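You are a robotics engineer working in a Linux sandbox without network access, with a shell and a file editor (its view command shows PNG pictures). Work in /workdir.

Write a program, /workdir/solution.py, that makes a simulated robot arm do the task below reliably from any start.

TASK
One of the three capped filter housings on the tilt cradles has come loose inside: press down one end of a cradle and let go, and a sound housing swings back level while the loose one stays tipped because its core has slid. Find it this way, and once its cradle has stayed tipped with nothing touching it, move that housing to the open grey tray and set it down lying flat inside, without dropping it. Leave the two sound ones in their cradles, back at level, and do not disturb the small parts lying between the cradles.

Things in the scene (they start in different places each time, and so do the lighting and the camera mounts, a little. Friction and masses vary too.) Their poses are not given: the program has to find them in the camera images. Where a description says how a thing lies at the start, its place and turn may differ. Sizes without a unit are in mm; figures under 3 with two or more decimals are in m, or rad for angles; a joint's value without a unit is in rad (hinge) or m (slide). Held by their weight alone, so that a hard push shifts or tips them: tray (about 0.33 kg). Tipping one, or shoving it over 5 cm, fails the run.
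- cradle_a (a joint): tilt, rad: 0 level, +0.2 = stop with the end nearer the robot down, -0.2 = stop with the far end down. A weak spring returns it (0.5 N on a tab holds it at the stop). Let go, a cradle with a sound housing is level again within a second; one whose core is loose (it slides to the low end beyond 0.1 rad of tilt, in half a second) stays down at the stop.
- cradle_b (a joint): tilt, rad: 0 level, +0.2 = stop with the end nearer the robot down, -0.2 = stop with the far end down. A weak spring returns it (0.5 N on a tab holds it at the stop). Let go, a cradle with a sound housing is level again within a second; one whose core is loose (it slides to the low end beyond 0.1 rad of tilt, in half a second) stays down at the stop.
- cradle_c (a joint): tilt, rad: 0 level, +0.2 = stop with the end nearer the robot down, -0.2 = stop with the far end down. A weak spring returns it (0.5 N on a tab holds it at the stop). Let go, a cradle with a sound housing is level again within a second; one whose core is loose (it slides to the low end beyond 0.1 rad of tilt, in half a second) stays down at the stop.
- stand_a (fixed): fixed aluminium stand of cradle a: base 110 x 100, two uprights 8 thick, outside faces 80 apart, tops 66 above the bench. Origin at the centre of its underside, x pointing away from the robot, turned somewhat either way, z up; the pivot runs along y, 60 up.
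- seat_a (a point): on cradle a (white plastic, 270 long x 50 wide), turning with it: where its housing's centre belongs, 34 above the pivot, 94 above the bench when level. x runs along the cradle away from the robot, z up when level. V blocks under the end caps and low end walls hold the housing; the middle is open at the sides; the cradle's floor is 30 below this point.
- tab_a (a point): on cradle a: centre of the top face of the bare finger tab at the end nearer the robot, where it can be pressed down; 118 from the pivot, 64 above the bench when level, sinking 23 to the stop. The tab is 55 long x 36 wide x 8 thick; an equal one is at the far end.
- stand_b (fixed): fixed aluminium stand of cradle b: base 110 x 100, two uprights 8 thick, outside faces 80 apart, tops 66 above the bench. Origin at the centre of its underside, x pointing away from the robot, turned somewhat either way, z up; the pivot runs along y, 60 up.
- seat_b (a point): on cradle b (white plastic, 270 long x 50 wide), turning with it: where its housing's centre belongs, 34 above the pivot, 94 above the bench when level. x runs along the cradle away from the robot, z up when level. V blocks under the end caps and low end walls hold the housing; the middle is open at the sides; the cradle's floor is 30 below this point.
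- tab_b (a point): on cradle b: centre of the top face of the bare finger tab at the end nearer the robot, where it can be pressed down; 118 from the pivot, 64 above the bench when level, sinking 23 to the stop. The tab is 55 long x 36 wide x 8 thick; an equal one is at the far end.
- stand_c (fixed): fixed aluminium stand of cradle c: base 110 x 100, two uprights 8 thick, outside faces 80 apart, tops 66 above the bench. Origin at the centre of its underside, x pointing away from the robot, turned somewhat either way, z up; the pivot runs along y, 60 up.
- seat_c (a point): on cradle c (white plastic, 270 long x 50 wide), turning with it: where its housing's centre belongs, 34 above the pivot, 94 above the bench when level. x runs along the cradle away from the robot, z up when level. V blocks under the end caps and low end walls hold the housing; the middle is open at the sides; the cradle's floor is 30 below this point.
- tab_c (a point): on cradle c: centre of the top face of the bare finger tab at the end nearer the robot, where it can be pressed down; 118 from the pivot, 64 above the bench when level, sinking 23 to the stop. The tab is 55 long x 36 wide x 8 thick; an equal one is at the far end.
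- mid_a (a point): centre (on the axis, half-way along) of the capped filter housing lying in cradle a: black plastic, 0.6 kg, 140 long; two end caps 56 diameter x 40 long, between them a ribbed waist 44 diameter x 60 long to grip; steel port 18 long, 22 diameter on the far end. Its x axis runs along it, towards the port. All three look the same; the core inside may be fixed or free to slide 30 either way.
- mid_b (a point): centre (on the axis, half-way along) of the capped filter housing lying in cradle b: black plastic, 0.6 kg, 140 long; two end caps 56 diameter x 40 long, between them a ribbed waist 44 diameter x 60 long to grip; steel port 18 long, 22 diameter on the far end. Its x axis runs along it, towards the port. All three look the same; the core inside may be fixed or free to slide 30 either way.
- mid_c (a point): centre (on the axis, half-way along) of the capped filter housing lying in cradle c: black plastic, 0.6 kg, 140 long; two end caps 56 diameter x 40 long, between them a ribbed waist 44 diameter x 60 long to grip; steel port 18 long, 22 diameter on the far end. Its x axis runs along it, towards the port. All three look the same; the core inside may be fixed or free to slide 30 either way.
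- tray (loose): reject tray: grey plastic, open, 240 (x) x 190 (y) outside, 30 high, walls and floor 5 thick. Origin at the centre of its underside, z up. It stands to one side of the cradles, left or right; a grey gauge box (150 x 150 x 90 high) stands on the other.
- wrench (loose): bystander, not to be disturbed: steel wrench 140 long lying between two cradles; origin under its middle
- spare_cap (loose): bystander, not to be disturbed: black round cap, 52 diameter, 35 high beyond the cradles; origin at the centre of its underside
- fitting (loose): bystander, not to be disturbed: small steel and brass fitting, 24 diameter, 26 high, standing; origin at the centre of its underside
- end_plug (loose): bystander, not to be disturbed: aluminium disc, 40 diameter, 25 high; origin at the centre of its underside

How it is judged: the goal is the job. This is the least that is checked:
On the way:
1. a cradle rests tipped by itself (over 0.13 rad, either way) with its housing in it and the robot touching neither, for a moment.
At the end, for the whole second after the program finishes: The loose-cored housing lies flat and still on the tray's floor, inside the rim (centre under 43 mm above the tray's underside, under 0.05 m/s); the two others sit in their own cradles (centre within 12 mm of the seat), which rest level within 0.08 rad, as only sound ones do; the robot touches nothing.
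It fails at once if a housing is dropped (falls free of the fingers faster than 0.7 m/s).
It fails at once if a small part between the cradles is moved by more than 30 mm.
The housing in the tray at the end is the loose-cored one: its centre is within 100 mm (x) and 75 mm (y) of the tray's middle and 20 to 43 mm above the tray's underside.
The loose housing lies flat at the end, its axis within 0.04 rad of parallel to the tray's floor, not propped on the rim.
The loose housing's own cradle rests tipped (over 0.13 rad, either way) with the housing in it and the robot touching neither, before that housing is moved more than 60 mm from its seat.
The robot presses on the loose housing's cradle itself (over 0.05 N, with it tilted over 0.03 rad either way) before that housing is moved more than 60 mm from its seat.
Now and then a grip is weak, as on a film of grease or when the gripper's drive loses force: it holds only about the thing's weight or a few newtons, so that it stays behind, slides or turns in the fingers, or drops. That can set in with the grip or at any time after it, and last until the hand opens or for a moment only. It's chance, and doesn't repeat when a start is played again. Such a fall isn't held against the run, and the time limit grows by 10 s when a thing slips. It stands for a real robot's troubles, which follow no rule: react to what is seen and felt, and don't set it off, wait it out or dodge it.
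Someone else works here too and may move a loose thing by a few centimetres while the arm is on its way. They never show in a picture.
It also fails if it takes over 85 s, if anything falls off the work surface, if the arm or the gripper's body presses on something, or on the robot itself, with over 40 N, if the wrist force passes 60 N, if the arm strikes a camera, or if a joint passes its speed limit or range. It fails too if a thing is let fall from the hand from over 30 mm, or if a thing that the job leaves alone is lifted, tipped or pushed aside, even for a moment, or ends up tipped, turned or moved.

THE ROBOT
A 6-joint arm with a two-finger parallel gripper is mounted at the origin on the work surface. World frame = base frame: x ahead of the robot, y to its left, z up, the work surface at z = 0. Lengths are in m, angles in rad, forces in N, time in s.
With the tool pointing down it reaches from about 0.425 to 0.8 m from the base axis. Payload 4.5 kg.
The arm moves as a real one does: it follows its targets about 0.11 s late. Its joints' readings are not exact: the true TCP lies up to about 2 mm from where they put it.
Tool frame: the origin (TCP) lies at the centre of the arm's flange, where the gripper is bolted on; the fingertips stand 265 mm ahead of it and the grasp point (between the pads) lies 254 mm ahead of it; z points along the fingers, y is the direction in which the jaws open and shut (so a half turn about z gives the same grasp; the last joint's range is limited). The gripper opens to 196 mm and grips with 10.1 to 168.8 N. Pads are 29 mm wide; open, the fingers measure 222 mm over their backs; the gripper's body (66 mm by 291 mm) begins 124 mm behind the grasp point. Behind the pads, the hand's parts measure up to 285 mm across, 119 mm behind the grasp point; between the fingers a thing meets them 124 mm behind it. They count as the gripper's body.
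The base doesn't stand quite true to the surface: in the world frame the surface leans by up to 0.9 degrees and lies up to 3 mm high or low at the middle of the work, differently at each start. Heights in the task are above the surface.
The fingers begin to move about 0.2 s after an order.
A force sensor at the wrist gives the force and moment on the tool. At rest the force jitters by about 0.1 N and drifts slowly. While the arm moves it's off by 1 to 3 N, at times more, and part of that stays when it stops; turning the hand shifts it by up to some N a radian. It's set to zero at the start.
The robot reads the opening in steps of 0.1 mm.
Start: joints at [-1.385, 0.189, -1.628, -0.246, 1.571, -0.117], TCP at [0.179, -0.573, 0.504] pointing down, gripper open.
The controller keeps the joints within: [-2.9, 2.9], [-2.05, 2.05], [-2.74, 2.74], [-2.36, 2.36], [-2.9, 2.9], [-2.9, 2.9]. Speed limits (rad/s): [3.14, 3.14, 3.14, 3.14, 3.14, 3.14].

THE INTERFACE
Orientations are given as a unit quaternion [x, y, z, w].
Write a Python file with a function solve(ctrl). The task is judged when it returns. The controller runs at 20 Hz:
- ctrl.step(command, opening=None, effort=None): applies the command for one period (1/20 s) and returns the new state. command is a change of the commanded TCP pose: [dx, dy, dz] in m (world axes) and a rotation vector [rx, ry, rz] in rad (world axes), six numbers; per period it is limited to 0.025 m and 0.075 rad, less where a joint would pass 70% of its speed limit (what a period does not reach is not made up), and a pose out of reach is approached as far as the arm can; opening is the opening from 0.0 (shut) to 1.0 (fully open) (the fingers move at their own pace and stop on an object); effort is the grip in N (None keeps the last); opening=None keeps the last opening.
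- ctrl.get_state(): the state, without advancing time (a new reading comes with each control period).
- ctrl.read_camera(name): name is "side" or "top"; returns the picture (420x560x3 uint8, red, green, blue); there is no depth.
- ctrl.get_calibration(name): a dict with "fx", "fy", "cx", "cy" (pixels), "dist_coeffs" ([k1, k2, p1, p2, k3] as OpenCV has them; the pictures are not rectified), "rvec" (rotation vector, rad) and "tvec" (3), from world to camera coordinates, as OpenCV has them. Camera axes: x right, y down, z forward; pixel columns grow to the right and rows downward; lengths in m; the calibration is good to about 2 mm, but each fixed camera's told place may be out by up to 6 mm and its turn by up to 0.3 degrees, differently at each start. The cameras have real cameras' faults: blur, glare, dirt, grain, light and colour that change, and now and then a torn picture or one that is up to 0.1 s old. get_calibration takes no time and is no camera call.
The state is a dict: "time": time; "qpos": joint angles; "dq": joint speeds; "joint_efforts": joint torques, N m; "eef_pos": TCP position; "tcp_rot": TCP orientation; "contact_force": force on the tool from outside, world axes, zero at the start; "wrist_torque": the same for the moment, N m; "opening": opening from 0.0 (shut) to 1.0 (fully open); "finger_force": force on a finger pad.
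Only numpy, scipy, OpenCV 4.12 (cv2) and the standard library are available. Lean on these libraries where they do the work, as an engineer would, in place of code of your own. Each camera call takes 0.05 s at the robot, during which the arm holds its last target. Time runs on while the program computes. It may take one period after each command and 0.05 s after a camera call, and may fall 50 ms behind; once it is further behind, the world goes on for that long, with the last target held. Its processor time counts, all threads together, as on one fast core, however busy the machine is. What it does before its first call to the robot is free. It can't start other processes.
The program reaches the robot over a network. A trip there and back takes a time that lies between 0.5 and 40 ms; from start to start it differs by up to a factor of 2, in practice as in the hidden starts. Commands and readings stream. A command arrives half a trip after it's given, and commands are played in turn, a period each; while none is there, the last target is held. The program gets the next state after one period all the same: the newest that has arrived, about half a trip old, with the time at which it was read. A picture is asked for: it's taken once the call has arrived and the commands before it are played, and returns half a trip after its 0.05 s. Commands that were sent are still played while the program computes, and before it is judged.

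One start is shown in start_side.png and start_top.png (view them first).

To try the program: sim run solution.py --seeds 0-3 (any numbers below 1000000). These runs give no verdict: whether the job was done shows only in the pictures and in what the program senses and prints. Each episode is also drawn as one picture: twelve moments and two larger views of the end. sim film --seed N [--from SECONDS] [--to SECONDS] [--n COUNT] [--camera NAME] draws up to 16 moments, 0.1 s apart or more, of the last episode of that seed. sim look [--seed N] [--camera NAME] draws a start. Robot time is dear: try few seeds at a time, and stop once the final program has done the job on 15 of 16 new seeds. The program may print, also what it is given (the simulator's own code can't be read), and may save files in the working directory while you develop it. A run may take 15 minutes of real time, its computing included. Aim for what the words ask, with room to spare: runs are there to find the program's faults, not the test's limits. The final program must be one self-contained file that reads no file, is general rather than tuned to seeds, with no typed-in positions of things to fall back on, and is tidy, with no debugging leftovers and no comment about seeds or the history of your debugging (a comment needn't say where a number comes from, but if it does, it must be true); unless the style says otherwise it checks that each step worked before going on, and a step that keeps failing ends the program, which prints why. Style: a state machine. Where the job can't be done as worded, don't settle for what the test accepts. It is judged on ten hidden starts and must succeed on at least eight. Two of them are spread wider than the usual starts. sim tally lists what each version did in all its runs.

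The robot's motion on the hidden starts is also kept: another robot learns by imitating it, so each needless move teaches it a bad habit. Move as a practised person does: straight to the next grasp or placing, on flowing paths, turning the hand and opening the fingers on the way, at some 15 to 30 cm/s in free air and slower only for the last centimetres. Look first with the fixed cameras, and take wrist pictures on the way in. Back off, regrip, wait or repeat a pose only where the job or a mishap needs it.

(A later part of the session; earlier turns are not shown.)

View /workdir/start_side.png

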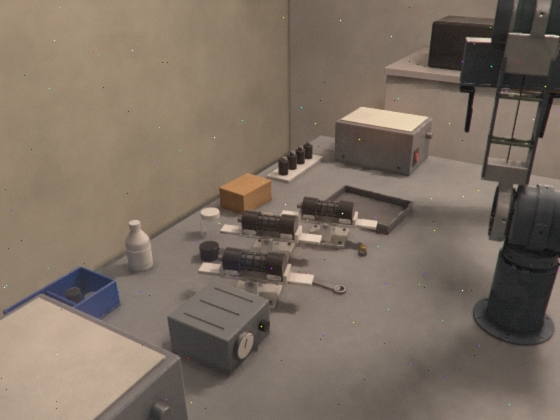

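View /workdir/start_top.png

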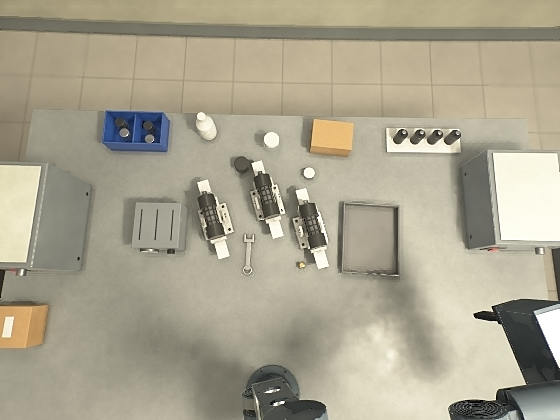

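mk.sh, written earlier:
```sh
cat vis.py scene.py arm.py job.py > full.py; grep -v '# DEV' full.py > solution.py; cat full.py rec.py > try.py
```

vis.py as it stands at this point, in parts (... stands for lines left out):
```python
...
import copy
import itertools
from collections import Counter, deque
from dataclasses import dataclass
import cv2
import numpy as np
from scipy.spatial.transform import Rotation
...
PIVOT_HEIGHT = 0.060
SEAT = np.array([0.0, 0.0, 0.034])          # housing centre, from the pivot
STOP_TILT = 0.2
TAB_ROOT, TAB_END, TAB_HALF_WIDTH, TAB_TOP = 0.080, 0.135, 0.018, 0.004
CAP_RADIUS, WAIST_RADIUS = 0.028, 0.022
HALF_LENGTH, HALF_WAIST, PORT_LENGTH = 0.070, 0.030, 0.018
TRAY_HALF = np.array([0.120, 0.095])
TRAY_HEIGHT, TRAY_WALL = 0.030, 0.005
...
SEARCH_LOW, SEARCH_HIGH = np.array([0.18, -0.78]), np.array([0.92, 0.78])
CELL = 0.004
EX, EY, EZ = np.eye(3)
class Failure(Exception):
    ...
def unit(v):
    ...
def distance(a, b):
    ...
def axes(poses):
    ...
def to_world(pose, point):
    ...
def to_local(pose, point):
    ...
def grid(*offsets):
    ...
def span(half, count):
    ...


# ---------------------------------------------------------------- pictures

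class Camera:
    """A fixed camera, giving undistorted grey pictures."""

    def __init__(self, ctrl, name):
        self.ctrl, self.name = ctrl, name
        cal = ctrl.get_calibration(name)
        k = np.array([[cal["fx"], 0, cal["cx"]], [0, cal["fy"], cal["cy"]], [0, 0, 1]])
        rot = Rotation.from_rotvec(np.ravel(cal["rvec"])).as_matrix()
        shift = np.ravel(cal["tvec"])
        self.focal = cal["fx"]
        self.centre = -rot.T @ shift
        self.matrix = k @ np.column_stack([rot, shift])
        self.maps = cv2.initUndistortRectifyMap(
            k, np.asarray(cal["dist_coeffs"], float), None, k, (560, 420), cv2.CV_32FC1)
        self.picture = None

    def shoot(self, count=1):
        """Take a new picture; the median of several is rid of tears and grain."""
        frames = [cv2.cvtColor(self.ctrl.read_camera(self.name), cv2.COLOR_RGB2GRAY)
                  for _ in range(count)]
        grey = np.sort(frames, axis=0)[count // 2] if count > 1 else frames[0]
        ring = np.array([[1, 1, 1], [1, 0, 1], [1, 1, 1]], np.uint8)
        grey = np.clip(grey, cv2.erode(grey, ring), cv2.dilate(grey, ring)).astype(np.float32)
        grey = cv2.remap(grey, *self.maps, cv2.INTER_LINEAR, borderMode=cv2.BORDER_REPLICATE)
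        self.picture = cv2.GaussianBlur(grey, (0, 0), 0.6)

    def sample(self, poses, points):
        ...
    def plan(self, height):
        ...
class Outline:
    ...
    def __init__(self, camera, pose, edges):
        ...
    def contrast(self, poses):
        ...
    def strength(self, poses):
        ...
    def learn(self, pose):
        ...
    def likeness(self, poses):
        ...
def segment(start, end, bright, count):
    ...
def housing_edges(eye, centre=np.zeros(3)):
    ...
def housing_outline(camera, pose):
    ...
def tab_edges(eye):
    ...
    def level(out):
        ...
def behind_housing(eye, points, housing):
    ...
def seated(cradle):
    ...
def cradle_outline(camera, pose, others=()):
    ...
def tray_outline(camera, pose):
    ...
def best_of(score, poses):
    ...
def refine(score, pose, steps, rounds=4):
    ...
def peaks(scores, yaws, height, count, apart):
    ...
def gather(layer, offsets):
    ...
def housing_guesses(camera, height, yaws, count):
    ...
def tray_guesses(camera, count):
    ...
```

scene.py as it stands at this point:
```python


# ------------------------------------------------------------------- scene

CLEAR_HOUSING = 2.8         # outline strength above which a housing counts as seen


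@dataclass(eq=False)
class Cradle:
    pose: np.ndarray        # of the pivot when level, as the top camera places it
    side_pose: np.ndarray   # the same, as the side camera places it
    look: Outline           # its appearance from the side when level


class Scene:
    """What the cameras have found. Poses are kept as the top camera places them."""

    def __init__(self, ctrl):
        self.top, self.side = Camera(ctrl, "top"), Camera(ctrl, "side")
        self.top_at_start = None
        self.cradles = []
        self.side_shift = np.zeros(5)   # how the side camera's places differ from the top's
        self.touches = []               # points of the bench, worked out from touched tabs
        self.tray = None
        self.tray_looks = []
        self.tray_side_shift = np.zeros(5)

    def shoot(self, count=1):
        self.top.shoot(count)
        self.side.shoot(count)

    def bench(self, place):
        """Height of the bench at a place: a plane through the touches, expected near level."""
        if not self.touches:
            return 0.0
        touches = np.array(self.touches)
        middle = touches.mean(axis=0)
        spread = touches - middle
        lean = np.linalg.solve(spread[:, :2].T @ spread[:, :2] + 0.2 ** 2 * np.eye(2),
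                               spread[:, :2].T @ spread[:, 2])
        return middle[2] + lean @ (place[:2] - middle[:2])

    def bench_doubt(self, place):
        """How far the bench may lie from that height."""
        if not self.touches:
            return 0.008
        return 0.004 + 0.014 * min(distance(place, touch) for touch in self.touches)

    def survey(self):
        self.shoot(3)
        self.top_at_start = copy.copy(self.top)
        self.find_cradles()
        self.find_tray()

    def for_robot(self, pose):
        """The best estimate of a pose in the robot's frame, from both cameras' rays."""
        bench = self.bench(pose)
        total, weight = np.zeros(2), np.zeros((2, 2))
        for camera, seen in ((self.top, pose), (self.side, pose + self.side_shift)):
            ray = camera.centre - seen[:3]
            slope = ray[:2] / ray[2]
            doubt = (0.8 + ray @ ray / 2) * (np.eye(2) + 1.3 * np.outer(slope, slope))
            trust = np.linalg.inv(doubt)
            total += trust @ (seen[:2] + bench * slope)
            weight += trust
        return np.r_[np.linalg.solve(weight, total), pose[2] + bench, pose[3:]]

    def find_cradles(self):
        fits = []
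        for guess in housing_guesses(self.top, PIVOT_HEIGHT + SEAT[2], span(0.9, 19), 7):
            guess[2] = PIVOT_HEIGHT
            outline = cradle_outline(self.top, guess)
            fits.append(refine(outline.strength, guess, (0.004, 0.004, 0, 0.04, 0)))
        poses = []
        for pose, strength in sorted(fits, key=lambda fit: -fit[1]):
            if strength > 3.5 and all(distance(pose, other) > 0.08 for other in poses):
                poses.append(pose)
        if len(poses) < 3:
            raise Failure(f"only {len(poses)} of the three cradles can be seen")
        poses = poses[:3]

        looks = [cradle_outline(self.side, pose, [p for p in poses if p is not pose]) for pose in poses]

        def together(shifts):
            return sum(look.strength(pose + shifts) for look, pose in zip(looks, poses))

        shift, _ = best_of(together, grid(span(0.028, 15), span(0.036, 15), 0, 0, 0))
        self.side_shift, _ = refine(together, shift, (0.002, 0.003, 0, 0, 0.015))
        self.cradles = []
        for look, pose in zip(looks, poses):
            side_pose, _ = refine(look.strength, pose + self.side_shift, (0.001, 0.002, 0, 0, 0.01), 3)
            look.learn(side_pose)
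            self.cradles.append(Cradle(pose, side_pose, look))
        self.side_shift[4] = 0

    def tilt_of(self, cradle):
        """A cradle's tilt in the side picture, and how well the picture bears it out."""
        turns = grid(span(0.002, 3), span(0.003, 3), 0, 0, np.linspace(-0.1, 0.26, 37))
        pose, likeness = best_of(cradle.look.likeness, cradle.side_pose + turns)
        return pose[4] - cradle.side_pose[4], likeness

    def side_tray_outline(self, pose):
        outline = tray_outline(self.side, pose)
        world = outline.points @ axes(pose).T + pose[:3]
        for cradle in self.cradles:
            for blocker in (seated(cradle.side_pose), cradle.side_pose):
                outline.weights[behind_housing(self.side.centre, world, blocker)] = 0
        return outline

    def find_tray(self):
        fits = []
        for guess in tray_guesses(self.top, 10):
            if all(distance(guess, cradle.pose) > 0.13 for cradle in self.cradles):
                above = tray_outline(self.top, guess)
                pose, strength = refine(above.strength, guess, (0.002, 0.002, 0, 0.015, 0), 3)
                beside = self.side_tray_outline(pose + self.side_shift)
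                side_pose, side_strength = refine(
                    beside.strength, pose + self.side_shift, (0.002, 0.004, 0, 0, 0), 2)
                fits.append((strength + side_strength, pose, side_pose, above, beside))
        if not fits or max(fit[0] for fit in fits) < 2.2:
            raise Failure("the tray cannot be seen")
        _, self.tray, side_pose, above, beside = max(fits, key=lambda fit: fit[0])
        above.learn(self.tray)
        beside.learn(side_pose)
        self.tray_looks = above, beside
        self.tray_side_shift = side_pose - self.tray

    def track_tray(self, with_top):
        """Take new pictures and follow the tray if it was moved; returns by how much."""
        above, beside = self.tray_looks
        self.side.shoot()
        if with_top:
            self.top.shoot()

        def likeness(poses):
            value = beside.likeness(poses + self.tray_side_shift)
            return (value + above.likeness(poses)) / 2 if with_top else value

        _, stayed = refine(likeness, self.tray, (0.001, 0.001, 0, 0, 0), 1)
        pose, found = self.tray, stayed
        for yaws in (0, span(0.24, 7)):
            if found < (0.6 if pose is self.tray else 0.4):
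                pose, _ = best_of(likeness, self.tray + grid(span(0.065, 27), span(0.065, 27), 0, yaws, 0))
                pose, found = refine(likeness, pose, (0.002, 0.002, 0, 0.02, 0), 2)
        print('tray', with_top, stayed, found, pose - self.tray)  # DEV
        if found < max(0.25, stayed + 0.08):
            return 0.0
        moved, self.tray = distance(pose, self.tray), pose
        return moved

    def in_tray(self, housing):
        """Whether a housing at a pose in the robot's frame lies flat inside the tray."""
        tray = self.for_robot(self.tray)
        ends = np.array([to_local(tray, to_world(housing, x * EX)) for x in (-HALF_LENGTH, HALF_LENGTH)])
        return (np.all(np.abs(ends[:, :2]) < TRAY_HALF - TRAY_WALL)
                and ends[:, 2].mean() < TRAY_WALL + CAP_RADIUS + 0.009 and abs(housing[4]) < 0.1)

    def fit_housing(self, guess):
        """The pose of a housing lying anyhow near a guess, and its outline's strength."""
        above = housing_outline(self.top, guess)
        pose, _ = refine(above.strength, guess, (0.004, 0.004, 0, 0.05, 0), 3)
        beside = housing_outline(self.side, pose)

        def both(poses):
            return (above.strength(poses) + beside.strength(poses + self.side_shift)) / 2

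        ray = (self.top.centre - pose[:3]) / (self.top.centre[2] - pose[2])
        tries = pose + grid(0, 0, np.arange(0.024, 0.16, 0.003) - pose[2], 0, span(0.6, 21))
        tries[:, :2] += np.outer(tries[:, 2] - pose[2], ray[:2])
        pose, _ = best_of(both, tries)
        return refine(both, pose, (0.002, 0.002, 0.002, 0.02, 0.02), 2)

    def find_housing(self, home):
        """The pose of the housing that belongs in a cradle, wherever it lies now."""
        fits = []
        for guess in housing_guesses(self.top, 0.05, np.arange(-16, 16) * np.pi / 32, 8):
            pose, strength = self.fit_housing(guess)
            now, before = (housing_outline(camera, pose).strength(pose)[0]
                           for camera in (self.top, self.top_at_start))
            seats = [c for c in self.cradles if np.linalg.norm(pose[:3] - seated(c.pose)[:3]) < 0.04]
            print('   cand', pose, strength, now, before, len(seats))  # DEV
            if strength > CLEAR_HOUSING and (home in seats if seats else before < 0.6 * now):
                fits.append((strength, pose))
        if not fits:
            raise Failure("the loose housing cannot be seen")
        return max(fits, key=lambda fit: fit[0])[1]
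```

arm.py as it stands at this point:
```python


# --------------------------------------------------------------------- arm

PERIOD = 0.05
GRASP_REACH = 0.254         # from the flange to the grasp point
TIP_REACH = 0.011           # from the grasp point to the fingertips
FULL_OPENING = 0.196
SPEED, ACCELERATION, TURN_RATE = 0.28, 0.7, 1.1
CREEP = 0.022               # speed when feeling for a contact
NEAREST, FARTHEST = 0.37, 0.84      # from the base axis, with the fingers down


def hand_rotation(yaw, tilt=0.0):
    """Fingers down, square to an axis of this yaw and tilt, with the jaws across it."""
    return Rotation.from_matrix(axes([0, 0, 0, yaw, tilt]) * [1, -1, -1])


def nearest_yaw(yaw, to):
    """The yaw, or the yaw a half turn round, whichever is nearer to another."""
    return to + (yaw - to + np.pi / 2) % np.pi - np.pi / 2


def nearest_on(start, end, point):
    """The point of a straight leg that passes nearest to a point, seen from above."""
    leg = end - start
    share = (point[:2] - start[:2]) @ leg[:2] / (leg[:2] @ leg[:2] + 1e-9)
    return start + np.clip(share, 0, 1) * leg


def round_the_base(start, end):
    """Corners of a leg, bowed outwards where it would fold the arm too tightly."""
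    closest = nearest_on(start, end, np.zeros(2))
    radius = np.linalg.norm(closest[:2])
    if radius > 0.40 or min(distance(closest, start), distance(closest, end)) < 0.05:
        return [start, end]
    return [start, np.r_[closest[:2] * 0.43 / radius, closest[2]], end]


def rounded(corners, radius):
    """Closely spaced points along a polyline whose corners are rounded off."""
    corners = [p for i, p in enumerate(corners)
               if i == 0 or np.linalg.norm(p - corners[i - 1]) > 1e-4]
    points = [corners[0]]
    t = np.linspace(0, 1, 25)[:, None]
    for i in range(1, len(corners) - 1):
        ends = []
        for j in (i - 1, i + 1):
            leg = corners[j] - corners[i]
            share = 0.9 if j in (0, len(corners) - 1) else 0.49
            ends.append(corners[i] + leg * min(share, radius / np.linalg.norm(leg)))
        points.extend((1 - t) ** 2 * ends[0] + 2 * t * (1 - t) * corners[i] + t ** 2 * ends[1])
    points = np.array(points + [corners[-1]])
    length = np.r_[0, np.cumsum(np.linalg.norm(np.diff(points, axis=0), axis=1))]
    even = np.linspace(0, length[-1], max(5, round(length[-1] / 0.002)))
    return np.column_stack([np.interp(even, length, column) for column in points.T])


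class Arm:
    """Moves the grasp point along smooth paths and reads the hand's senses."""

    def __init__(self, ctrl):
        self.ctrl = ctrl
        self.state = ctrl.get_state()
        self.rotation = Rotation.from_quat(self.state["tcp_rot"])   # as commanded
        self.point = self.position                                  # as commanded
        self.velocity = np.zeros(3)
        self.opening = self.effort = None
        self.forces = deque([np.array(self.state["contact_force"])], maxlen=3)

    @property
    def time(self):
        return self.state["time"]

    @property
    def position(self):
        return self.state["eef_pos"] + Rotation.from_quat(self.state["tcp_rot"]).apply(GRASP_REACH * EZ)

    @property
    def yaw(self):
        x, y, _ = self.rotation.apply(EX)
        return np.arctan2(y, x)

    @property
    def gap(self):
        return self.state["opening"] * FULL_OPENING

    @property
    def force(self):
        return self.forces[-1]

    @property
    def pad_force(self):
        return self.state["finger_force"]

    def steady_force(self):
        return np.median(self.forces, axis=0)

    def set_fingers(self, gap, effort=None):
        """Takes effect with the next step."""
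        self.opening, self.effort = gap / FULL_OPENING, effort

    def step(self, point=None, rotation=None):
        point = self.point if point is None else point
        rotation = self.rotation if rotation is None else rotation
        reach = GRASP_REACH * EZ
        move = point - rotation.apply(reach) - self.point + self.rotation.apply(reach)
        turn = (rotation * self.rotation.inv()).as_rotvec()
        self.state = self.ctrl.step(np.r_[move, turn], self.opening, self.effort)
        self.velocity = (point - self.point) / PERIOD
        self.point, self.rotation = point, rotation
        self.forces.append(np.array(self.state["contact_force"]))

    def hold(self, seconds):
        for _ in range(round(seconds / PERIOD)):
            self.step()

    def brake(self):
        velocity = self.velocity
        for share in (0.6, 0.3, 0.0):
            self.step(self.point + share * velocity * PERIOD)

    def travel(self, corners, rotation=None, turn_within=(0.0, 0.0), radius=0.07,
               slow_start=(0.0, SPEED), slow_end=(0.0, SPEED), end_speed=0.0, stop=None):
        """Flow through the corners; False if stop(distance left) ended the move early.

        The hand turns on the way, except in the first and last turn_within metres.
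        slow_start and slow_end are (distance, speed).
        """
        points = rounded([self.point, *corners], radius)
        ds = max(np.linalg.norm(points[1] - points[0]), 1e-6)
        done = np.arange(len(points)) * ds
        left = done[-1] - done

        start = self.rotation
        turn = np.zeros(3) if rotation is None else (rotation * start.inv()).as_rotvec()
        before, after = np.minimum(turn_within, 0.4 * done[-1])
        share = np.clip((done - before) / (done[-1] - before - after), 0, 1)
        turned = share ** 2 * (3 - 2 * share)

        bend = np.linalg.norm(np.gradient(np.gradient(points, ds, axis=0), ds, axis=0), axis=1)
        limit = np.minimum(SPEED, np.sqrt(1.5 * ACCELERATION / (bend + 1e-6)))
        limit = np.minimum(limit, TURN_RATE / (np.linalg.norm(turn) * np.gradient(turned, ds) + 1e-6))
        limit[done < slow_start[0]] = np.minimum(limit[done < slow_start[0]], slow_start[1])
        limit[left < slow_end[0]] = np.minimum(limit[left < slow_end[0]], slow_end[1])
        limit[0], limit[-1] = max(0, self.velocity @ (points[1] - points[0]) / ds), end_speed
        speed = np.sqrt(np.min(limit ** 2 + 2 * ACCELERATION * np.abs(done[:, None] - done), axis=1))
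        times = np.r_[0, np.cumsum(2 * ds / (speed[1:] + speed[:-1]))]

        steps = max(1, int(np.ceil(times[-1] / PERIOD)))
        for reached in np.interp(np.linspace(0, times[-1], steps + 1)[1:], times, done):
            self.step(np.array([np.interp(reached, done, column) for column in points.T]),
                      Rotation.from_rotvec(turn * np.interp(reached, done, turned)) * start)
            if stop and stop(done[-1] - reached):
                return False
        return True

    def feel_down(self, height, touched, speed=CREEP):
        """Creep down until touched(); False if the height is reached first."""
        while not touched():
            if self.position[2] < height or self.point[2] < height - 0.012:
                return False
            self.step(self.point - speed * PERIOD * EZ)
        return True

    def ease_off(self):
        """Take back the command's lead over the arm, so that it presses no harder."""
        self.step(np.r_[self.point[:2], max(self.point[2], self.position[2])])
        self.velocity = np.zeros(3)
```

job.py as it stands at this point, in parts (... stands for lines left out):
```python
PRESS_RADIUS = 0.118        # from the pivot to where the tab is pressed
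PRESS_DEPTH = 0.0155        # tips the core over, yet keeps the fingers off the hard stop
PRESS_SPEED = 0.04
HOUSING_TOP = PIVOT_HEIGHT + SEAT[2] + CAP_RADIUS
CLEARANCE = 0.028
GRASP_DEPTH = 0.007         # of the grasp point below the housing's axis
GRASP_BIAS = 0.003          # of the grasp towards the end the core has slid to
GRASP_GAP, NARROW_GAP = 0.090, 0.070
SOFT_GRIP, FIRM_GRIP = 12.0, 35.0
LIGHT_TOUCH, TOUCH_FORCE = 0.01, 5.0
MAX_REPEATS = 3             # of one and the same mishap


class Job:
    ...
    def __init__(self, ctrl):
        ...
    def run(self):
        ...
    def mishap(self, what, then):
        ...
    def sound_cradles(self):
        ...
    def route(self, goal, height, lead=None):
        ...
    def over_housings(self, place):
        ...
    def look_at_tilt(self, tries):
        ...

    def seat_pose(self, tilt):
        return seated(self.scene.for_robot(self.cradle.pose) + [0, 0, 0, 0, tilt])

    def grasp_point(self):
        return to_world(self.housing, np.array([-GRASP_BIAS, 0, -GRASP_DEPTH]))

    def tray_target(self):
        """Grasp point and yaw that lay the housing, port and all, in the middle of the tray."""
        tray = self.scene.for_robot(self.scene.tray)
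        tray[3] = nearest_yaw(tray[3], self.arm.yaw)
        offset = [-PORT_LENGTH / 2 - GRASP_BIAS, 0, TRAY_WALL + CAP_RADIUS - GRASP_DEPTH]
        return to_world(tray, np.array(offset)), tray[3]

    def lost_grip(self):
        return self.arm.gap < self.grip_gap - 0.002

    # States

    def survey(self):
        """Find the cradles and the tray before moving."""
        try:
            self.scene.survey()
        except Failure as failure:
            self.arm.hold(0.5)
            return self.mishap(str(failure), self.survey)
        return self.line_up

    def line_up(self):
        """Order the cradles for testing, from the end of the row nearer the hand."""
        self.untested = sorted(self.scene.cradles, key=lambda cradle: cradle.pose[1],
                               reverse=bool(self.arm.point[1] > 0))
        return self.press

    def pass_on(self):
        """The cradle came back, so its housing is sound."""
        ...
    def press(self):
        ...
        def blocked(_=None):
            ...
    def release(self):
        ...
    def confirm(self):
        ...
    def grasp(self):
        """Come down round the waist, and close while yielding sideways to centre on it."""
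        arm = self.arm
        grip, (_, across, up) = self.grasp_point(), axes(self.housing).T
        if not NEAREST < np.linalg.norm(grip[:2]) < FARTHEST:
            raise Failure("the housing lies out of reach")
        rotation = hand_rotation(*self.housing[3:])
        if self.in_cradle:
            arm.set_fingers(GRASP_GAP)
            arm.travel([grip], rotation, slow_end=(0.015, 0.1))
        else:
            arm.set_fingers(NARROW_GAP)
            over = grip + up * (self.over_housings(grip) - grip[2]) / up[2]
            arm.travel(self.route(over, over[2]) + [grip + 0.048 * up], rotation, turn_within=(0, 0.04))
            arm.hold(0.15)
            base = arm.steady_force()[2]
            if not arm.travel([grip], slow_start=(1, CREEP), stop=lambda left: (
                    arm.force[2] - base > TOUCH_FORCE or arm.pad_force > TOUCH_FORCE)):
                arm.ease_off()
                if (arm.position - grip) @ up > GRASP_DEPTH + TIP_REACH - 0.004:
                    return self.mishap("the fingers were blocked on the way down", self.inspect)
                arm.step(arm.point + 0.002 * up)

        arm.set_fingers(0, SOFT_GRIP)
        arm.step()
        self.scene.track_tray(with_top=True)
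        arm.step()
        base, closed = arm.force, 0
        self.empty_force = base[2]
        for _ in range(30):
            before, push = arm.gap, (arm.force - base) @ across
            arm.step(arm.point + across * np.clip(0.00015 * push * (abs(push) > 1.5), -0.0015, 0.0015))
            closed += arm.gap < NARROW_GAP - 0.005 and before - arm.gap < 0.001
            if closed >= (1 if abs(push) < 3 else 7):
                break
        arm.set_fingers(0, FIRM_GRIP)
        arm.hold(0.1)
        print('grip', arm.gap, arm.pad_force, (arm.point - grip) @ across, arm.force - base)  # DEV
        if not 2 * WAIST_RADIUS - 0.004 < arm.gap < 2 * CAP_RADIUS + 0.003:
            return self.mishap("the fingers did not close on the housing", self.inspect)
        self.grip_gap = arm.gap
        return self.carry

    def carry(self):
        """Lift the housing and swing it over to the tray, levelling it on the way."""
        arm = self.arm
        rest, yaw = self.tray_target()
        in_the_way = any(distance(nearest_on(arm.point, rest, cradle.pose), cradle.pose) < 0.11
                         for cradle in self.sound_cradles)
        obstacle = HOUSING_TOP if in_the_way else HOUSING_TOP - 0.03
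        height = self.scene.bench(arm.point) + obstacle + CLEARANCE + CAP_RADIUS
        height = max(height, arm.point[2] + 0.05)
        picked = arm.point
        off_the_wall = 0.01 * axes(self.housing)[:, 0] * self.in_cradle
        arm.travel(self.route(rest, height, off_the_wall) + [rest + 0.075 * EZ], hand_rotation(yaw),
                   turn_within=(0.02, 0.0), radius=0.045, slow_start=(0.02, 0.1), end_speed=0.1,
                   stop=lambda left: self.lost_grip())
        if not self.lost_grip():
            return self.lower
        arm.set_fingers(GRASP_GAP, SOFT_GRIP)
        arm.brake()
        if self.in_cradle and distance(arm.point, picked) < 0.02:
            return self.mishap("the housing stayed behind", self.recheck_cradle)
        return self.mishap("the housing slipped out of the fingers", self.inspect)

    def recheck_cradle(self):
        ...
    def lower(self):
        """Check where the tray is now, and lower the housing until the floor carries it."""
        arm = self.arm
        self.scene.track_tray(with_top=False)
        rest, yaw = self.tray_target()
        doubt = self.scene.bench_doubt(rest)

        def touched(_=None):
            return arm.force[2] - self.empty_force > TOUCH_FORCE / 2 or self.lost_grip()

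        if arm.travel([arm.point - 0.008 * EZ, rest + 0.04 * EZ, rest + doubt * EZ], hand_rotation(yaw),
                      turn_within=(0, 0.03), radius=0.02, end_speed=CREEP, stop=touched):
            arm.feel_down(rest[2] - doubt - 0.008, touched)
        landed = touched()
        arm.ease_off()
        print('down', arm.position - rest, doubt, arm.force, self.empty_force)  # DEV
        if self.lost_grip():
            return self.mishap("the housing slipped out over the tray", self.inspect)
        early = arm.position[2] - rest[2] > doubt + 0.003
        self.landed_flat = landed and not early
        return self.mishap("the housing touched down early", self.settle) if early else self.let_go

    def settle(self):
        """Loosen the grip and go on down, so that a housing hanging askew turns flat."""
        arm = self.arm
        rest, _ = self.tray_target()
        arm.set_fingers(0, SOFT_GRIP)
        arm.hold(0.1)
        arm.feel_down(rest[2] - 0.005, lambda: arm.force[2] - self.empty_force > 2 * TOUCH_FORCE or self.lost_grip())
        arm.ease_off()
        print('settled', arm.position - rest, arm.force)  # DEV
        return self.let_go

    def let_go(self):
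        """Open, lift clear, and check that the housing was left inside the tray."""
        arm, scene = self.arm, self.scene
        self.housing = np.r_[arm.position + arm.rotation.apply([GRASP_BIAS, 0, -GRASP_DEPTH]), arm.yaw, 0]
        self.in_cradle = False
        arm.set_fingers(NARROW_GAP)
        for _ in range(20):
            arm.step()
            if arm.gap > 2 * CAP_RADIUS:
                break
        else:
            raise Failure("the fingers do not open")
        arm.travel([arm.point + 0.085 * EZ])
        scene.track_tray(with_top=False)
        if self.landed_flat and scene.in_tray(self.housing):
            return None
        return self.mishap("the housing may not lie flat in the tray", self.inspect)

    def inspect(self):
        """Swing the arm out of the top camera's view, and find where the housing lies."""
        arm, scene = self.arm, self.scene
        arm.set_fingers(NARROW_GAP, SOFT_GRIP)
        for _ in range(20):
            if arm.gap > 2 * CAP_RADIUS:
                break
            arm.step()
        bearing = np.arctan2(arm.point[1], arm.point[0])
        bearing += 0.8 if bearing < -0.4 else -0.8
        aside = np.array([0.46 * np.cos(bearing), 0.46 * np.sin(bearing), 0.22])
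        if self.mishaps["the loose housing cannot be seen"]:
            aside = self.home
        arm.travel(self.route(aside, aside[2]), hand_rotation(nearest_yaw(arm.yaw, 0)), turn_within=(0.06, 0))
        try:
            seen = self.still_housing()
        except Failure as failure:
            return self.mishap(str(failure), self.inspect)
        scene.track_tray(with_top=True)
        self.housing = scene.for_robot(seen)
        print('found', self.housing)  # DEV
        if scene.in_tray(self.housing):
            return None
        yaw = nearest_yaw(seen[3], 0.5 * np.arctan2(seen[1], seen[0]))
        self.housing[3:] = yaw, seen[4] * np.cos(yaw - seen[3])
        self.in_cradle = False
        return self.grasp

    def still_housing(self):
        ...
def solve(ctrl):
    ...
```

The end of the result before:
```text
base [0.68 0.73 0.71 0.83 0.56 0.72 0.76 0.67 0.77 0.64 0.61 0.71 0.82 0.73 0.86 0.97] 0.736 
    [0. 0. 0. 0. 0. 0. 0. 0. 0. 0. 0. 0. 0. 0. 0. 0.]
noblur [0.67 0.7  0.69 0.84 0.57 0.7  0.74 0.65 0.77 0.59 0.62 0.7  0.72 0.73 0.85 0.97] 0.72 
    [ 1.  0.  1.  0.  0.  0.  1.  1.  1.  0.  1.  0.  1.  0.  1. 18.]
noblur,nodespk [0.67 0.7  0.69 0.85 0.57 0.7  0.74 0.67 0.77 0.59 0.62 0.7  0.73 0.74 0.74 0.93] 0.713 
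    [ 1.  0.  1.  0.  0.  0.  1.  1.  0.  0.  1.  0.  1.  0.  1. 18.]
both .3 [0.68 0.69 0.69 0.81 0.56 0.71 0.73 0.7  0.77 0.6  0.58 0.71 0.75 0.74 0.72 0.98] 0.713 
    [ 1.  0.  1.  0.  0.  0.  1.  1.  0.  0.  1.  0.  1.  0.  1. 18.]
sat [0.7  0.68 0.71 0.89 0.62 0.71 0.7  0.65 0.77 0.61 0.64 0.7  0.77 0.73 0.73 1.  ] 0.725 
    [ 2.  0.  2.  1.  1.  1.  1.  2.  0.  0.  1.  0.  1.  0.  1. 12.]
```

```bash
cd /workdir; python3 - <<'E'
def edit(fn,*pairs):
    s=open(fn).read()
    for a,b in pairs:
        assert a in s,a
        s=s.replace(a,b)
    open(fn,'w').write(s)
edit('vis.py',("def __init__(self, ctrl, name):\n        self.ctrl, self.name = ctrl, name","def __init__(self, ctrl, name, blur):\n        self.ctrl, self.name, self.blur = ctrl, name, blur"),
("""        grey = np.clip(grey, cv2.erode(grey, ring), cv2.dilate(grey, ring)).astype(np.float32)
""","""        grey = np.clip(grey, cv2.erode(grey, ring) - 20.0, cv2.dilate(grey, ring) + 20.0)   # hot pixels
"""),("cv2.remap(grey, *self.maps, cv2.INTER_LINEAR, borderMode=cv2.BORDER_REPLICATE)","cv2.remap(grey.astype(np.float32), *self.maps, cv2.INTER_LINEAR,\n                         borderMode=cv2.BORDER_REPLICATE)"),("(0, 0), 0.6)","(0, 0), self.blur)"))
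edit('scene.py',('Camera(ctrl, "top"), Camera(ctrl, "side")','Camera(ctrl, "top", 0.4), Camera(ctrl, "side", 0.6)'))
edit('arm.py',('''def hand_rotation(yaw, tilt=0.0):
    """Fingers down, square to an axis of this yaw and tilt, with the jaws across it."""
    return Rotation.from_matrix(axes([0, 0, 0, yaw, tilt]) * [1, -1, -1])
''','''def hand_rotation(yaw, tilt=0.0, roll=0.0):
    """Fingers down, square to an axis of this yaw and tilt, with the jaws across it."""
    return Rotation.from_euler("ZYX", [yaw, -tilt, np.pi + roll])
'''),("FULL_OPENING = 0.196\n","BODY_HEIGHT = 0.124         # from the grasp point to the hand's body\nBODY_HALF = np.array([0.033, 0.146])\nFULL_OPENING = 0.196\n"),
("\n\n\ndef hand_rotation","\nSIDE_LIMIT = 0.642          # the work space's half width; equipment stands beyond it\n\n\ndef hand_rotation"),
('''    def step(self, point''','''    def open_to(self, gap):
        """Open the fingers, and wait until they are nearly there."""
        self.set_fingers(gap)
        for _ in range(30):
            if self.gap > gap - 0.008:
                return
            self.step()
        raise Failure("the fingers do not open")

    def step(self, point'''))
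s=open('job.py').read()
i=s.index("    def tray_target");j=s.index("    # States")
s=s[:i]+'''    def tray_target(self):
        """Grasp point and hand rotation that lay the housing, port and all, along the tray's middle.

        Where the hand's body would leave the work space, the housing goes nearer the tray's
        inner wall, and if need be the hand leans inwards about the housing's axis.
        """
        tray = self.scene.for_robot(self.scene.tray)
        tray[3] = nearest_yaw(tray[3], self.arm.yaw)
        sideways = axes(tray)[1, :2]
        excess = max(0, abs(tray[1]) + np.abs(sideways) @ BODY_HALF - SIDE_LIMIT)
        inwards = -np.sign(tray[1] * sideways[1])
        shift = min(excess, 0.032)
        lean = min((excess - shift) / BODY_HEIGHT, 0.13)
        offset = [-PORT_LENGTH / 2 - GRASP_BIAS, inwards * shift, TRAY_WALL + CAP_RADIUS - GRASP_DEPTH]
        return to_world(tray, np.array(offset)), hand_rotation(tray[3], roll=-inwards * lean)

    def lost_grip(self):
        return self.arm.gap < self.grip_gap - 0.002 or self.arm.pad_force < 0.2

    def support(self):
        """Upward force on the hand beyond that with nothing in it."""
        return self.arm.force[2] - self.empty_force

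'''+s[j:]
open('job.py','w').write(s)
edit('job.py',("rest, yaw = self.tray_target()","rest, rotation = self.tray_target()"),("hand_rotation(yaw),","rotation,"),
("GRASP_GAP, NARROW_GAP = 0.090, 0.070","GRASP_GAP, NARROW_GAP, RELEASE_GAP = 0.090, 0.070, 0.060"),
('''        def touched(_=None):
            return arm.force[2] - self.empty_force > TOUCH_FORCE / 2 or self.lost_grip()

''',''),
('''end_speed=CREEP, stop=touched):
            arm.feel_down(rest[2] - doubt - 0.008, touched)
        landed = touched()
''','''end_speed=CREEP,
                      stop=lambda left: self.support() > 2.5 or self.lost_grip()):
            arm.feel_down(rest[2] - doubt - 0.008, lambda: self.support() > 0.5 or self.lost_grip())
        landed = self.support() > 0.5
'''),
("arm.force[2] - self.empty_force > 2 * TOUCH_FORCE or","self.support() > 2 * TOUCH_FORCE or"),
('''        arm.set_fingers(NARROW_GAP)
        for _ in range(20):
            arm.step()
            if arm.gap > 2 * CAP_RADIUS:
                break
        else:
            raise Failure("the fingers do not open")
''','''        arm.open_to(max(RELEASE_GAP, arm.gap + 0.014))
'''),
('''        arm.set_fingers(NARROW_GAP, SOFT_GRIP)
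        for _ in range(20):
            if arm.gap > 2 * CAP_RADIUS:
                break
            arm.step()
''','''        arm.open_to(NARROW_GAP)
'''),
('''        self.grip_gap = arm.gap
''','''        if arm.pad_force < FIRM_GRIP / 2:
            arm.open_to(NARROW_GAP)
            return self.mishap("the grip is weak", self.grasp)
        self.grip_gap = arm.gap
'''),
("arm.set_fingers(GRASP_GAP, SOFT_GRIP)\n        arm.brake()","arm.set_fingers(GRASP_GAP, SOFT_GRIP)\n        arm.brake()"),
("        arm.set_fingers(0, FIRM_GRIP)\n        arm.hold(0.1)","        arm.set_fingers(0, FIRM_GRIP)\n        arm.hold(0.1)"),
)
E
sh mk.sh; cat > fault.py <<'E'

def _fault(s, names, cmd, opening, effort):
    if 'carry' in names and 'brake' not in names and not getattr(s,'done',0):
        s.n = getattr(s,'n',0)+1
        if s.n > DROP_STEP: opening = 0.3
    elif getattr(s,'n',0) > DROP_STEP: s.done = 1
    return cmd, opening, effort
E
mkf(){ (cat try.py fault.py; echo "DROP_STEP=$1") > tryf.py; }
sim run try.py --seeds 0-1 | grep -v drawn; mkf 22; sim run tryf.py --seeds 5-7
```

```text
seed 0: ran (13.65 s, 0.21 s of it while the program computed)
  peaks (forces smoothed over 0.04 s; joint_speed as a share of its limit): {'wrist_N': 11.42, 'joint_speed': 0.28}
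  printed:
    0.00 survey
    0.00 line_up
    0.00 press
    touch [ 0.5337 -0.1698 -0.0016] -0.001643324413546629 0.008
    pressed 0.015163503795814826 0.0 3
    3.94 release
    tilt 0.2 0.82
    4.44 confirm
    tilt 0.19 0.82
    5.20 grasp
    tray True 0.9962040781974792 0.9962040781974792 [0. 0. 0. 0. 0.]
    grip 0.043308519083969474 34.971662163734436 0.002654505889747002 [ 3.0774 -1.8842 -0.7589]
    6.62 carry
    10.22 lower
    tray False 0.6867130398750305 0.6867130398750305 [0. 0. 0. 0. 0.]
    down [0.0013 0.0011 0.006 ] 0.013423996184914064 [-5.3396 -3.5345 12.1295] -0.4389093166716031
    11.28 let_go
    tray False 0.8330063223838806 0.8330063223838806 [0. 0. 0. 0. 0.]
    /workdir/data/r_1799218990575343974.pkl
seed 1: ran (17.64 s, 0.19 s of it while the program computed)
  peaks (forces smoothed over 0.04 s; joint_speed as a share of its limit): {'wrist_N': 19.41, 'joint_speed': 0.5}
  printed:
    0.00 survey
    0.00 line_up
    0.00 press
    touch [ 0.3882 -0.2574  0.0002] 0.00024388506746043925 0.008
    pressed 0.014930483337524891 0.13978313136703946 7
    3.61 release
    tilt 0.0 0.82
    4.11 pass_on
    4.11 press
    touch [ 0.5108  0.0714 -0.0009] -0.0011281210601105096 0.008912826277522972
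    pressed 0.014923669644342719 0.13657670548127498 7
    7.07 release
    tilt 0.0 0.88
    7.57 pass_on
    7.57 press
    touch [0.3801 0.2495 0.0003] 0.0012305873347510932 0.007092948032798047
    pressed 0.014963684881972583 0.0 3
    9.72 release
    tilt 0.2 0.59
    10.22 confirm
    tilt 0.2 0.61
    10.97 grasp
    tray True 0.9103716611862183 0.9103716611862183 [0. 0. 0. 0. 0.]
    grip 0.043431206106870235 34.94915843009949 -0.005191336364901867 [ 6.5269  2.0647 -3.932 ]
    12.48 carry
    14.23 lower
    tray False 0.7102605104446411 0.7102605104446411 [0. 0. 0. 0. 0.]
    down [0.0012 0.0008 0.0009] 0.00747531140999188 [-1.9474 -0.5148  7.0339] -0.03841608226345919
    15.28 let_go
    tray False 0.8605090379714966 0.8605090379714966 [0. 0. 0. 0. 0.]
    /workdir/data/r_1799218996688764300.pkl
2 run
seed 5: ran (48.36 s, 1.25 s of it while the program computed)
  peaks (forces smoothed over 0.04 s; joint_speed as a share of its limit): {'wrist_N': 45.85, 'joint_speed': 0.47}
  printed:
    0.00 survey
    0.00 line_up
    0.00 press
    touch [ 0.3706 -0.2623 -0.0042] -0.0042024004158436185 0.008
    pressed 0.015134725666604953 0.0 3
    3.55 release
    tilt 0.21 0.93
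    4.05 confirm
    tilt 0.21 0.91
    4.80 grasp
    tray True 0.9956091642379761 0.9956091642379761 [0. 0. 0. 0. 0.]
    grip 0.043431206106870235 35.00024378299713 -0.00163543315834485 [-8.6185  7.221  12.6735]
    6.17 carry
    7.7 s: the housing slipped out of the fingers
    7.67 inspect
       cand [ 0.5646  0.1594  0.097  -0.267  -0.02  ] 7.914155006408691 9.195241 9.195246 1
       cand [ 0.6539 -0.0665  0.093  -0.4402 -0.03  ] 7.8382768630981445 8.361527 9.034899 1
       cand [ 0.4782 -0.3101  0.071   0.0657 -0.02  ] 3.458683967590332 4.6891856 2.0109122 0
       cand [ 0.8558 -0.5453  0.032  -1.3783 -0.14  ] 5.590351104736328 4.7616544 4.7821956 0
       cand [ 0.4856 -0.5223  0.102   0.1963  0.02  ] 2.7542996406555176 4.033818 4.076239 0
       cand [ 0.8568 -0.4883  0.032  -1.4108 -0.1   ] 5.4250407218933105 4.820817 4.836511 0
       cand [ 0.5523 -0.2966  0.074   0.3709  0.13  ] 3.110647439956665 4.171342 1.9471849 0
       cand [ 0.4995 -0.0843  0.099   0.3027  0.16  ] 3.290816307067871 3.0007432 1.2835875 0
    tray True 0.9949620366096497 0.9949620366096497 [0. 0. 0. 0. 0.]
    found [ 0.4877 -0.3041  0.0928  0.0632 -0.    ]
    10.36 grasp
    tray True 0.9958980083465576 0.9958980083465576 [0. 0. 0. 0. 0.]
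    grip 0.0004907480916030534 0.0 0.0 [ 0.1744  0.2327 -0.2157]
    15.1 s: the fingers did not close on the housing
    15.08 inspect
       cand [ 0.6539 -0.0665  0.093  -0.4402 -0.03  ] 7.7077956199646 8.482696 9.034899 1
       cand [ 0.6521  0.0756  0.037  -0.3295 -0.05  ] 3.652456283569336 3.793437 3.7931595 0
       cand [ 0.8403 -0.534   0.068  -1.3783 -0.1   ] 2.5174355506896973 5.0327964 5.0406747 0
       cand [ 0.8624 -0.4967  0.02   -1.4308  0.01  ] 2.6178948879241943 4.798 4.801597 0
       cand [ 0.8526  0.5419  0.128   0.1188 -0.52  ] 3.002148151397705 3.0424247 3.0067194 0
       cand [0.3674 0.1192 0.138  0.2827 0.24  ] 2.472994804382324 3.0869777 -0.18256664 0
       cand [ 0.3034  0.1255  0.027   0.232  -0.01  ] 2.2169649600982666 3.9193726 0.027064567 0
       cand [ 0.4151  0.1329  0.155   0.2038 -0.62  ] 3.325819969177246 4.544657 0.60718834 0
    tray True 0.91569983959198 0.91569983959198 [0. 0. 0. 0. 0.]
    found [ 0.4118  0.1397  0.1538  0.2313 -0.58  ]
    18.61 grasp
    tray True 0.877013087272644 0.877013087272644 [0. 0. 0. 0. 0.]
    grip 0.0004907480916030534 0.0 0.0 [ 0.0054 -0.1134 -0.0744]
    23.2 s: the fingers did not close on the housing
    23.23 inspect
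       cand [ 0.5646  0.1594  0.097  -0.267  -0.02  ] 7.79059362411499 8.859594 9.195246 1
       cand [ 0.6539 -0.0665  0.093  -0.4302 -0.04  ] 7.887940883636475 8.529451 9.092778 1
       cand [ 0.5085 -0.0815  0.1     0.2627  0.14  ] 3.350893020629883 4.0470877 0.97668564 0
       cand [ 0.8568 -0.5453  0.031  -1.3483 -0.16  ] 5.651777267456055 4.861723 4.867878 0
       cand [ 0.5039  0.1098  0.069  -0.5709 -0.14  ] 2.3968703746795654 3.088461 2.84594 0
       cand [ 0.8568 -0.4883  0.032  -1.4108 -0.1   ] 5.431734561920166 4.817384 4.836511 0
       cand [ 0.5479 -0.2983  0.072   0.3609  0.09  ] 2.9752140045166016 3.8217788 1.6464938 0
       cand [ 0.6519  0.0757  0.037  -0.3345 -0.06  ] 3.6070945262908936 3.7822945 3.7926025 0
    tray True 0.9952367544174194 0.9952367544174194 [0. 0. 0. 0. 0.]
    found [ 0.51   -0.081   0.0968  0.2752  0.17  ]
    25.63 grasp
    tray True 0.9947512745857239 0.9947512745857239 [0. 0. 0. 0. 0.]
    grip 0.0004907480916030534 0.0 0.0 [ 0.1032 -0.0847  0.1314]
    30.4 s: the fingers did not close on the housing
    30.36 inspect
       cand [ 0.5646  0.1594  0.097  -0.267  -0.02  ] 7.922445774078369 9.193937 9.195246 1
       cand [ 0.6539 -0.0665  0.093  -0.4402 -0.03  ] 8.00252628326416 8.700722 9.034899 1
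       cand [ 0.4782 -0.3101  0.071   0.0557 -0.03  ] 3.4557948112487793 4.6605263 2.086023 0
       cand [ 0.4856 -0.5213  0.104   0.1963  0.02  ] 2.753100872039795 4.061085 4.0425053 0
       cand [ 0.8558 -0.5453  0.032  -1.3583 -0.16  ] 5.6302690505981445 4.869976 4.8830853 0
       cand [ 0.8478 -0.4896  0.039  -1.6458  0.07  ] 5.515562057495117 4.477703 4.482927 0
       cand [ 0.5091  0.1455  0.112   0.2038 -0.17  ] 3.0488228797912598 3.8007653 3.7437816 0
       cand [ 0.5523 -0.2966  0.074   0.3709  0.13  ] 3.1413631439208984 4.134243 1.9471849 0
    tray True 0.9962975978851318 0.9962975978851318 [0. 0. 0. 0. 0.]
    found [ 0.4802 -0.3111  0.0678  0.0707 -0.01  ]
    33.11 grasp
    35.8 s: the fingers were blocked on the way down
    35.78 inspect
       cand [ 0.6539 -0.0665  0.093  -0.4402 -0.03  ] 7.883810043334961 8.481068 9.034899 1
       cand [ 0.8305 -0.5235  0.09   -1.3583 -0.12  ] 2.640187978744507 5.127382 5.1238794 0
       cand [ 0.652   0.0758  0.037  -0.332  -0.06  ] 3.664475917816162 3.8204596 3.819071 0
       cand [ 0.8601 -0.4905  0.025  -1.4608  0.02  ] 2.749007225036621 4.7263894 4.757483 0
       cand [0.3089 0.1145 0.045  0.2095 0.28  ] 2.24839448928833 3.9672062 0.044476073 0
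       cand [ 0.8526  0.5429  0.128   0.1188 -0.53  ] 3.0217103958129883 2.9341848 2.9013858 0
       cand [0.3694 0.111  0.131  0.2727 0.19  ] 2.467334508895874 3.185098 -0.81123817 0
       cand [ 0.8574 -0.6093  0.018  -1.4888 -0.18  ] 2.405245780944824 4.174663 4.1977315 0
    38.1 s: the loose housing cannot be seen
    38.08 inspect
       cand [ 0.5646  0.1594  0.097  -0.267  -0.02  ] 7.916827201843262 9.210329 9.195246 1
       cand [ 0.6539 -0.0665  0.093  -0.4402 -0.03  ] 7.957175254821777 8.704156 9.034899 1
       cand [ 0.4782 -0.3101  0.071   0.0557 -0.03  ] 3.387866735458374 4.451312 2.086023 0
       cand [ 0.486  -0.5227  0.102   0.1963  0.03  ] 2.834103584289551 4.1091256 4.063313 0
       cand [ 0.8558 -0.5453  0.032  -1.3583 -0.16  ] 5.617060661315918 4.894372 4.8830853 0
       cand [ 0.8478 -0.4896  0.039  -1.6383  0.06  ] 5.504458427429199 4.5139337 4.507881 0
       cand [ 0.5523 -0.2966  0.074   0.3709  0.13  ] 3.1536593437194824 4.123914 1.9471849 0
       cand [ 0.5296 -0.0854  0.097   0.0832  0.04  ] 3.596137762069702 3.9971862 1.3022733 0
    tray True 0.9933558702468872 0.9933558702468872 [0. 0. 0. 0. 0.]
    found [ 0.5311 -0.0859  0.0928  0.0832  0.04  ]
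    41.48 grasp
    tray True 0.9944472312927246 0.9944472312927246 [0. 0. 0. 0. 0.]
    grip 0.0004907480916030534 0.0 0.0 [ 0.0731  0.2605 -0.0508]
    Stopped: the fingers did not close on the housing, 4 times
    /workdir/data/r_1799219097436256927.pkl
seed 6: stopped at 12.09 s: the force at the wrist passed 60 N (12.09 s, 0.56 s of it while the program computed)
  peaks (forces smoothed over 0.04 s; joint_speed as a share of its limit): {'wrist_N': 92.79, 'joint_speed': 0.39}
  printed:
    0.00 survey
    0.00 line_up
    0.00 press
    touch [ 0.467  -0.2392  0.0004] 0.0004028338194805997 0.008
    pressed 0.01474680578776455 0.0 3
    3.50 release
    tilt 0.2 0.85
    4.00 confirm
    tilt 0.2 0.84
    4.75 grasp
    tray True 0.9807888865470886 0.9807888865470886 [0. 0. 0. 0. 0.]
    grip 0.043431206106870235 34.858354926109314 0.005088999098707061 [ 6.3969 -5.0907 -3.2413]
    6.26 carry
    7.8 s: the housing slipped out of the fingers
    7.76 inspect
       cand [ 0.5345 -0.0996  0.095  -0.015   0.02  ] 7.091334819793701 9.074608 8.567619 1
       cand [ 0.6612  0.1016  0.093   0.1257 -0.02  ] 7.463896751403809 8.741537 8.756187 1
       cand [ 0.5365 -0.017   0.026  -0.1813  0.02  ] 5.162058353424072 6.2940497 -0.10745452 0
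       cand [ 0.2524 -0.2899  0.062  -0.035   0.01  ] 2.8782689571380615 5.4226584 0.47718602 0
       cand [ 0.7597  0.1034  0.074  -0.0832 -0.35  ] 3.6978840827941895 4.637971 5.1605453 0
       cand [ 0.4931 -0.1459  0.075  -1.5783 -0.05  ] 3.4649670124053955 5.222898 3.765186 0
       cand [ 0.867  -0.2158  0.096  -1.6033  0.03  ] 1.9300073385238647 2.0955112 1.5203013 0
       cand [ 0.8408 -0.4798  0.049  -1.5858  0.06  ] 4.348135948181152 3.7480977 3.3209758 0
    tray True 0.9838557243347168 0.9838557243347168 [0. 0. 0. 0. 0.]
    found [ 0.5368 -0.0178  0.0264 -0.1688  0.04  ]
    9.81 grasp
    /workdir/data/r_1799219033583210824.pkl
seed 7: ran (31.45 s, 0.98 s of it while the program computed)
  peaks (forces smoothed over 0.04 s; joint_speed as a share of its limit): {'wrist_N': 13.02, 'joint_speed': 0.32}
  printed:
    0.00 survey
    0.00 line_up
    0.00 press
    touch [ 0.5413 -0.1339 -0.002 ] -0.0019911564946081123 0.008
    pressed 0.015154203707153036 0.0 3
    4.04 release
    tilt 0.21 0.77
    4.54 confirm
    tilt 0.2 0.79
    5.30 grasp
    tray True 0.9982280731201172 0.9982280731201172 [0. 0. 0. 0. 0.]
    grip 0.043308519083969474 34.94850218296051 0.001777152585925448 [ 6.1034 -1.1365 -0.0675]
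    6.71 carry
    8.2 s: the housing slipped out of the fingers
    8.21 inspect
       cand [0.6703 0.1167 0.093  0.3827 0.03  ] 6.776153087615967 9.482164 9.830912 1
       cand [0.6077 0.2486 0.093  0.1838 0.    ] 7.771796226501465 9.883155 9.852922 1
       cand [ 0.4455 -0.383   0.064   1.3744 -0.03  ] 3.6567108631134033 5.293717 3.3054075 0
       cand [ 0.5767 -0.0537  0.018  -0.0225  0.    ] 5.56514835357666 6.848232 2.137205 0
       cand [ 0.8538 -0.4948  0.034   1.5201 -0.1   ] 4.999789237976074 5.1319203 5.1315026 0
       cand [ 0.8585 -0.5514  0.026   1.5326 -0.04  ] 4.457404136657715 4.7819476 4.761069 0
       cand [ 0.783  -0.1214  0.044  -1.3226 -0.06  ] 3.52156925201416 4.7252855 4.656324 0
       cand [ 0.5309 -0.0812  0.045  -0.387  -0.19  ] 3.688045024871826 4.455396 1.0856978 0
    tray True 0.9974189400672913 0.9974189400672913 [0. 0. 0. 0. 0.]
    found [ 0.5807 -0.0534  0.016  -0.0225  0.    ]
    10.36 grasp
    13.4 s: the fingers were blocked on the way down
    13.39 inspect
       cand [0.6703 0.1167 0.093  0.3827 0.03  ] 6.747903823852539 9.461378 9.830912 1
       cand [0.6077 0.2486 0.093  0.1838 0.    ] 7.740265846252441 9.866008 9.852922 1
       cand [ 0.5767 -0.0537  0.018  -0.0225  0.    ] 5.562568187713623 6.86582 2.1389675 0
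       cand [ 0.8538 -0.4948  0.034   1.5301 -0.09  ] 5.005581855773926 5.1128187 5.093397 0
       cand [ 0.8575 -0.5504  0.028   1.5326 -0.01  ] 4.475534915924072 4.855258 4.8467584 0
       cand [ 0.5316 -0.0576  0.062   0.0275  0.08  ] 3.4551563262939453 3.7726321 0.9717876 0
       cand [ 0.7828 -0.1202  0.044  -1.3226 -0.06  ] 3.472907066345215 4.6970916 4.6452456 0
       cand [ 0.65   -0.2079  0.087   0.005  -0.2   ] 2.4688632488250732 3.4006946 1.8182825 1
    tray True 0.9984678030014038 0.9984678030014038 [0. 0. 0. 0. 0.]
    found [ 0.5806 -0.0534  0.016  -0.0225  0.    ]
    15.89 grasp
    19.0 s: the fingers were blocked on the way down
    19.01 inspect
       cand [0.6703 0.1167 0.093  0.3827 0.03  ] 6.803107261657715 9.471235 9.830912 1
       cand [0.6077 0.2486 0.093  0.1838 0.    ] 7.78714656829834 9.873587 9.852922 1
       cand [ 0.5767 -0.0537  0.018  -0.0225  0.    ] 5.57000732421875 6.7914877 2.1391315 0
       cand [ 0.5316 -0.0576  0.062   0.0275  0.09  ] 3.504274845123291 3.8414466 0.9695412 0
       cand [ 0.8538 -0.4948  0.034   1.5201 -0.1   ] 4.991844177246094 5.1546574 5.1315026 0
       cand [ 0.8585 -0.5514  0.025   1.5326 -0.04  ] 4.426582336425781 4.8064094 4.7849236 0
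       cand [ 0.783  -0.1214  0.044  -1.3226 -0.06  ] 3.506937026977539 4.7063375 4.656324 0
       cand [ 0.651  -0.2089  0.085   0.005  -0.19  ] 2.4826807975769043 3.4460225 1.6175333 0
    tray True 0.9979404807090759 0.9979404807090759 [0. 0. 0. 0. 0.]
    found [ 0.5807 -0.0544  0.016  -0.02    0.    ]
    21.51 grasp
    24.6 s: the fingers were blocked on the way down
    24.59 inspect
       cand [0.6703 0.1167 0.093  0.3827 0.03  ] 6.788747310638428 9.466026 9.830912 1
       cand [0.6077 0.2486 0.093  0.1838 0.    ] 7.751932621002197 9.868011 9.852922 1
       cand [ 0.5767 -0.0537  0.018  -0.0225  0.    ] 5.539769172668457 6.816233 2.1389675 0
       cand [ 0.5316 -0.0576  0.062   0.0275  0.08  ] 3.481999158859253 3.8666928 0.9717876 0
       cand [ 0.8538 -0.4948  0.034   1.5301 -0.09  ] 5.016970634460449 5.1072617 5.093397 0
       cand [ 0.8585 -0.5514  0.026   1.5326 -0.04  ] 4.438363552093506 4.767569 4.761069 0
       cand [ 0.7828 -0.1202  0.044  -1.3226 -0.06  ] 3.493299961090088 4.696981 4.6444845 0
       cand [ 0.651  -0.2089  0.085   0.005  -0.19  ] 2.4722697734832764 3.435371 1.6175333 0
    tray True 0.9972066283226013 0.9972066283226013 [0. 0. 0. 0. 0.]
    found [ 0.5806 -0.0544  0.016  -0.02    0.    ]
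    27.09 grasp
    Stopped: the fingers were blocked on the way down, 4 times
    /workdir/data/r_1799219067991074257.pkl
seed 5 drawn, picture: /workdir/pics/film_32_5.png
seed 6 drawn, picture: /workdir/pics/film_32_6.png
seed 7 drawn, picture: /workdir/pics/film_32_7.png
3 run
```

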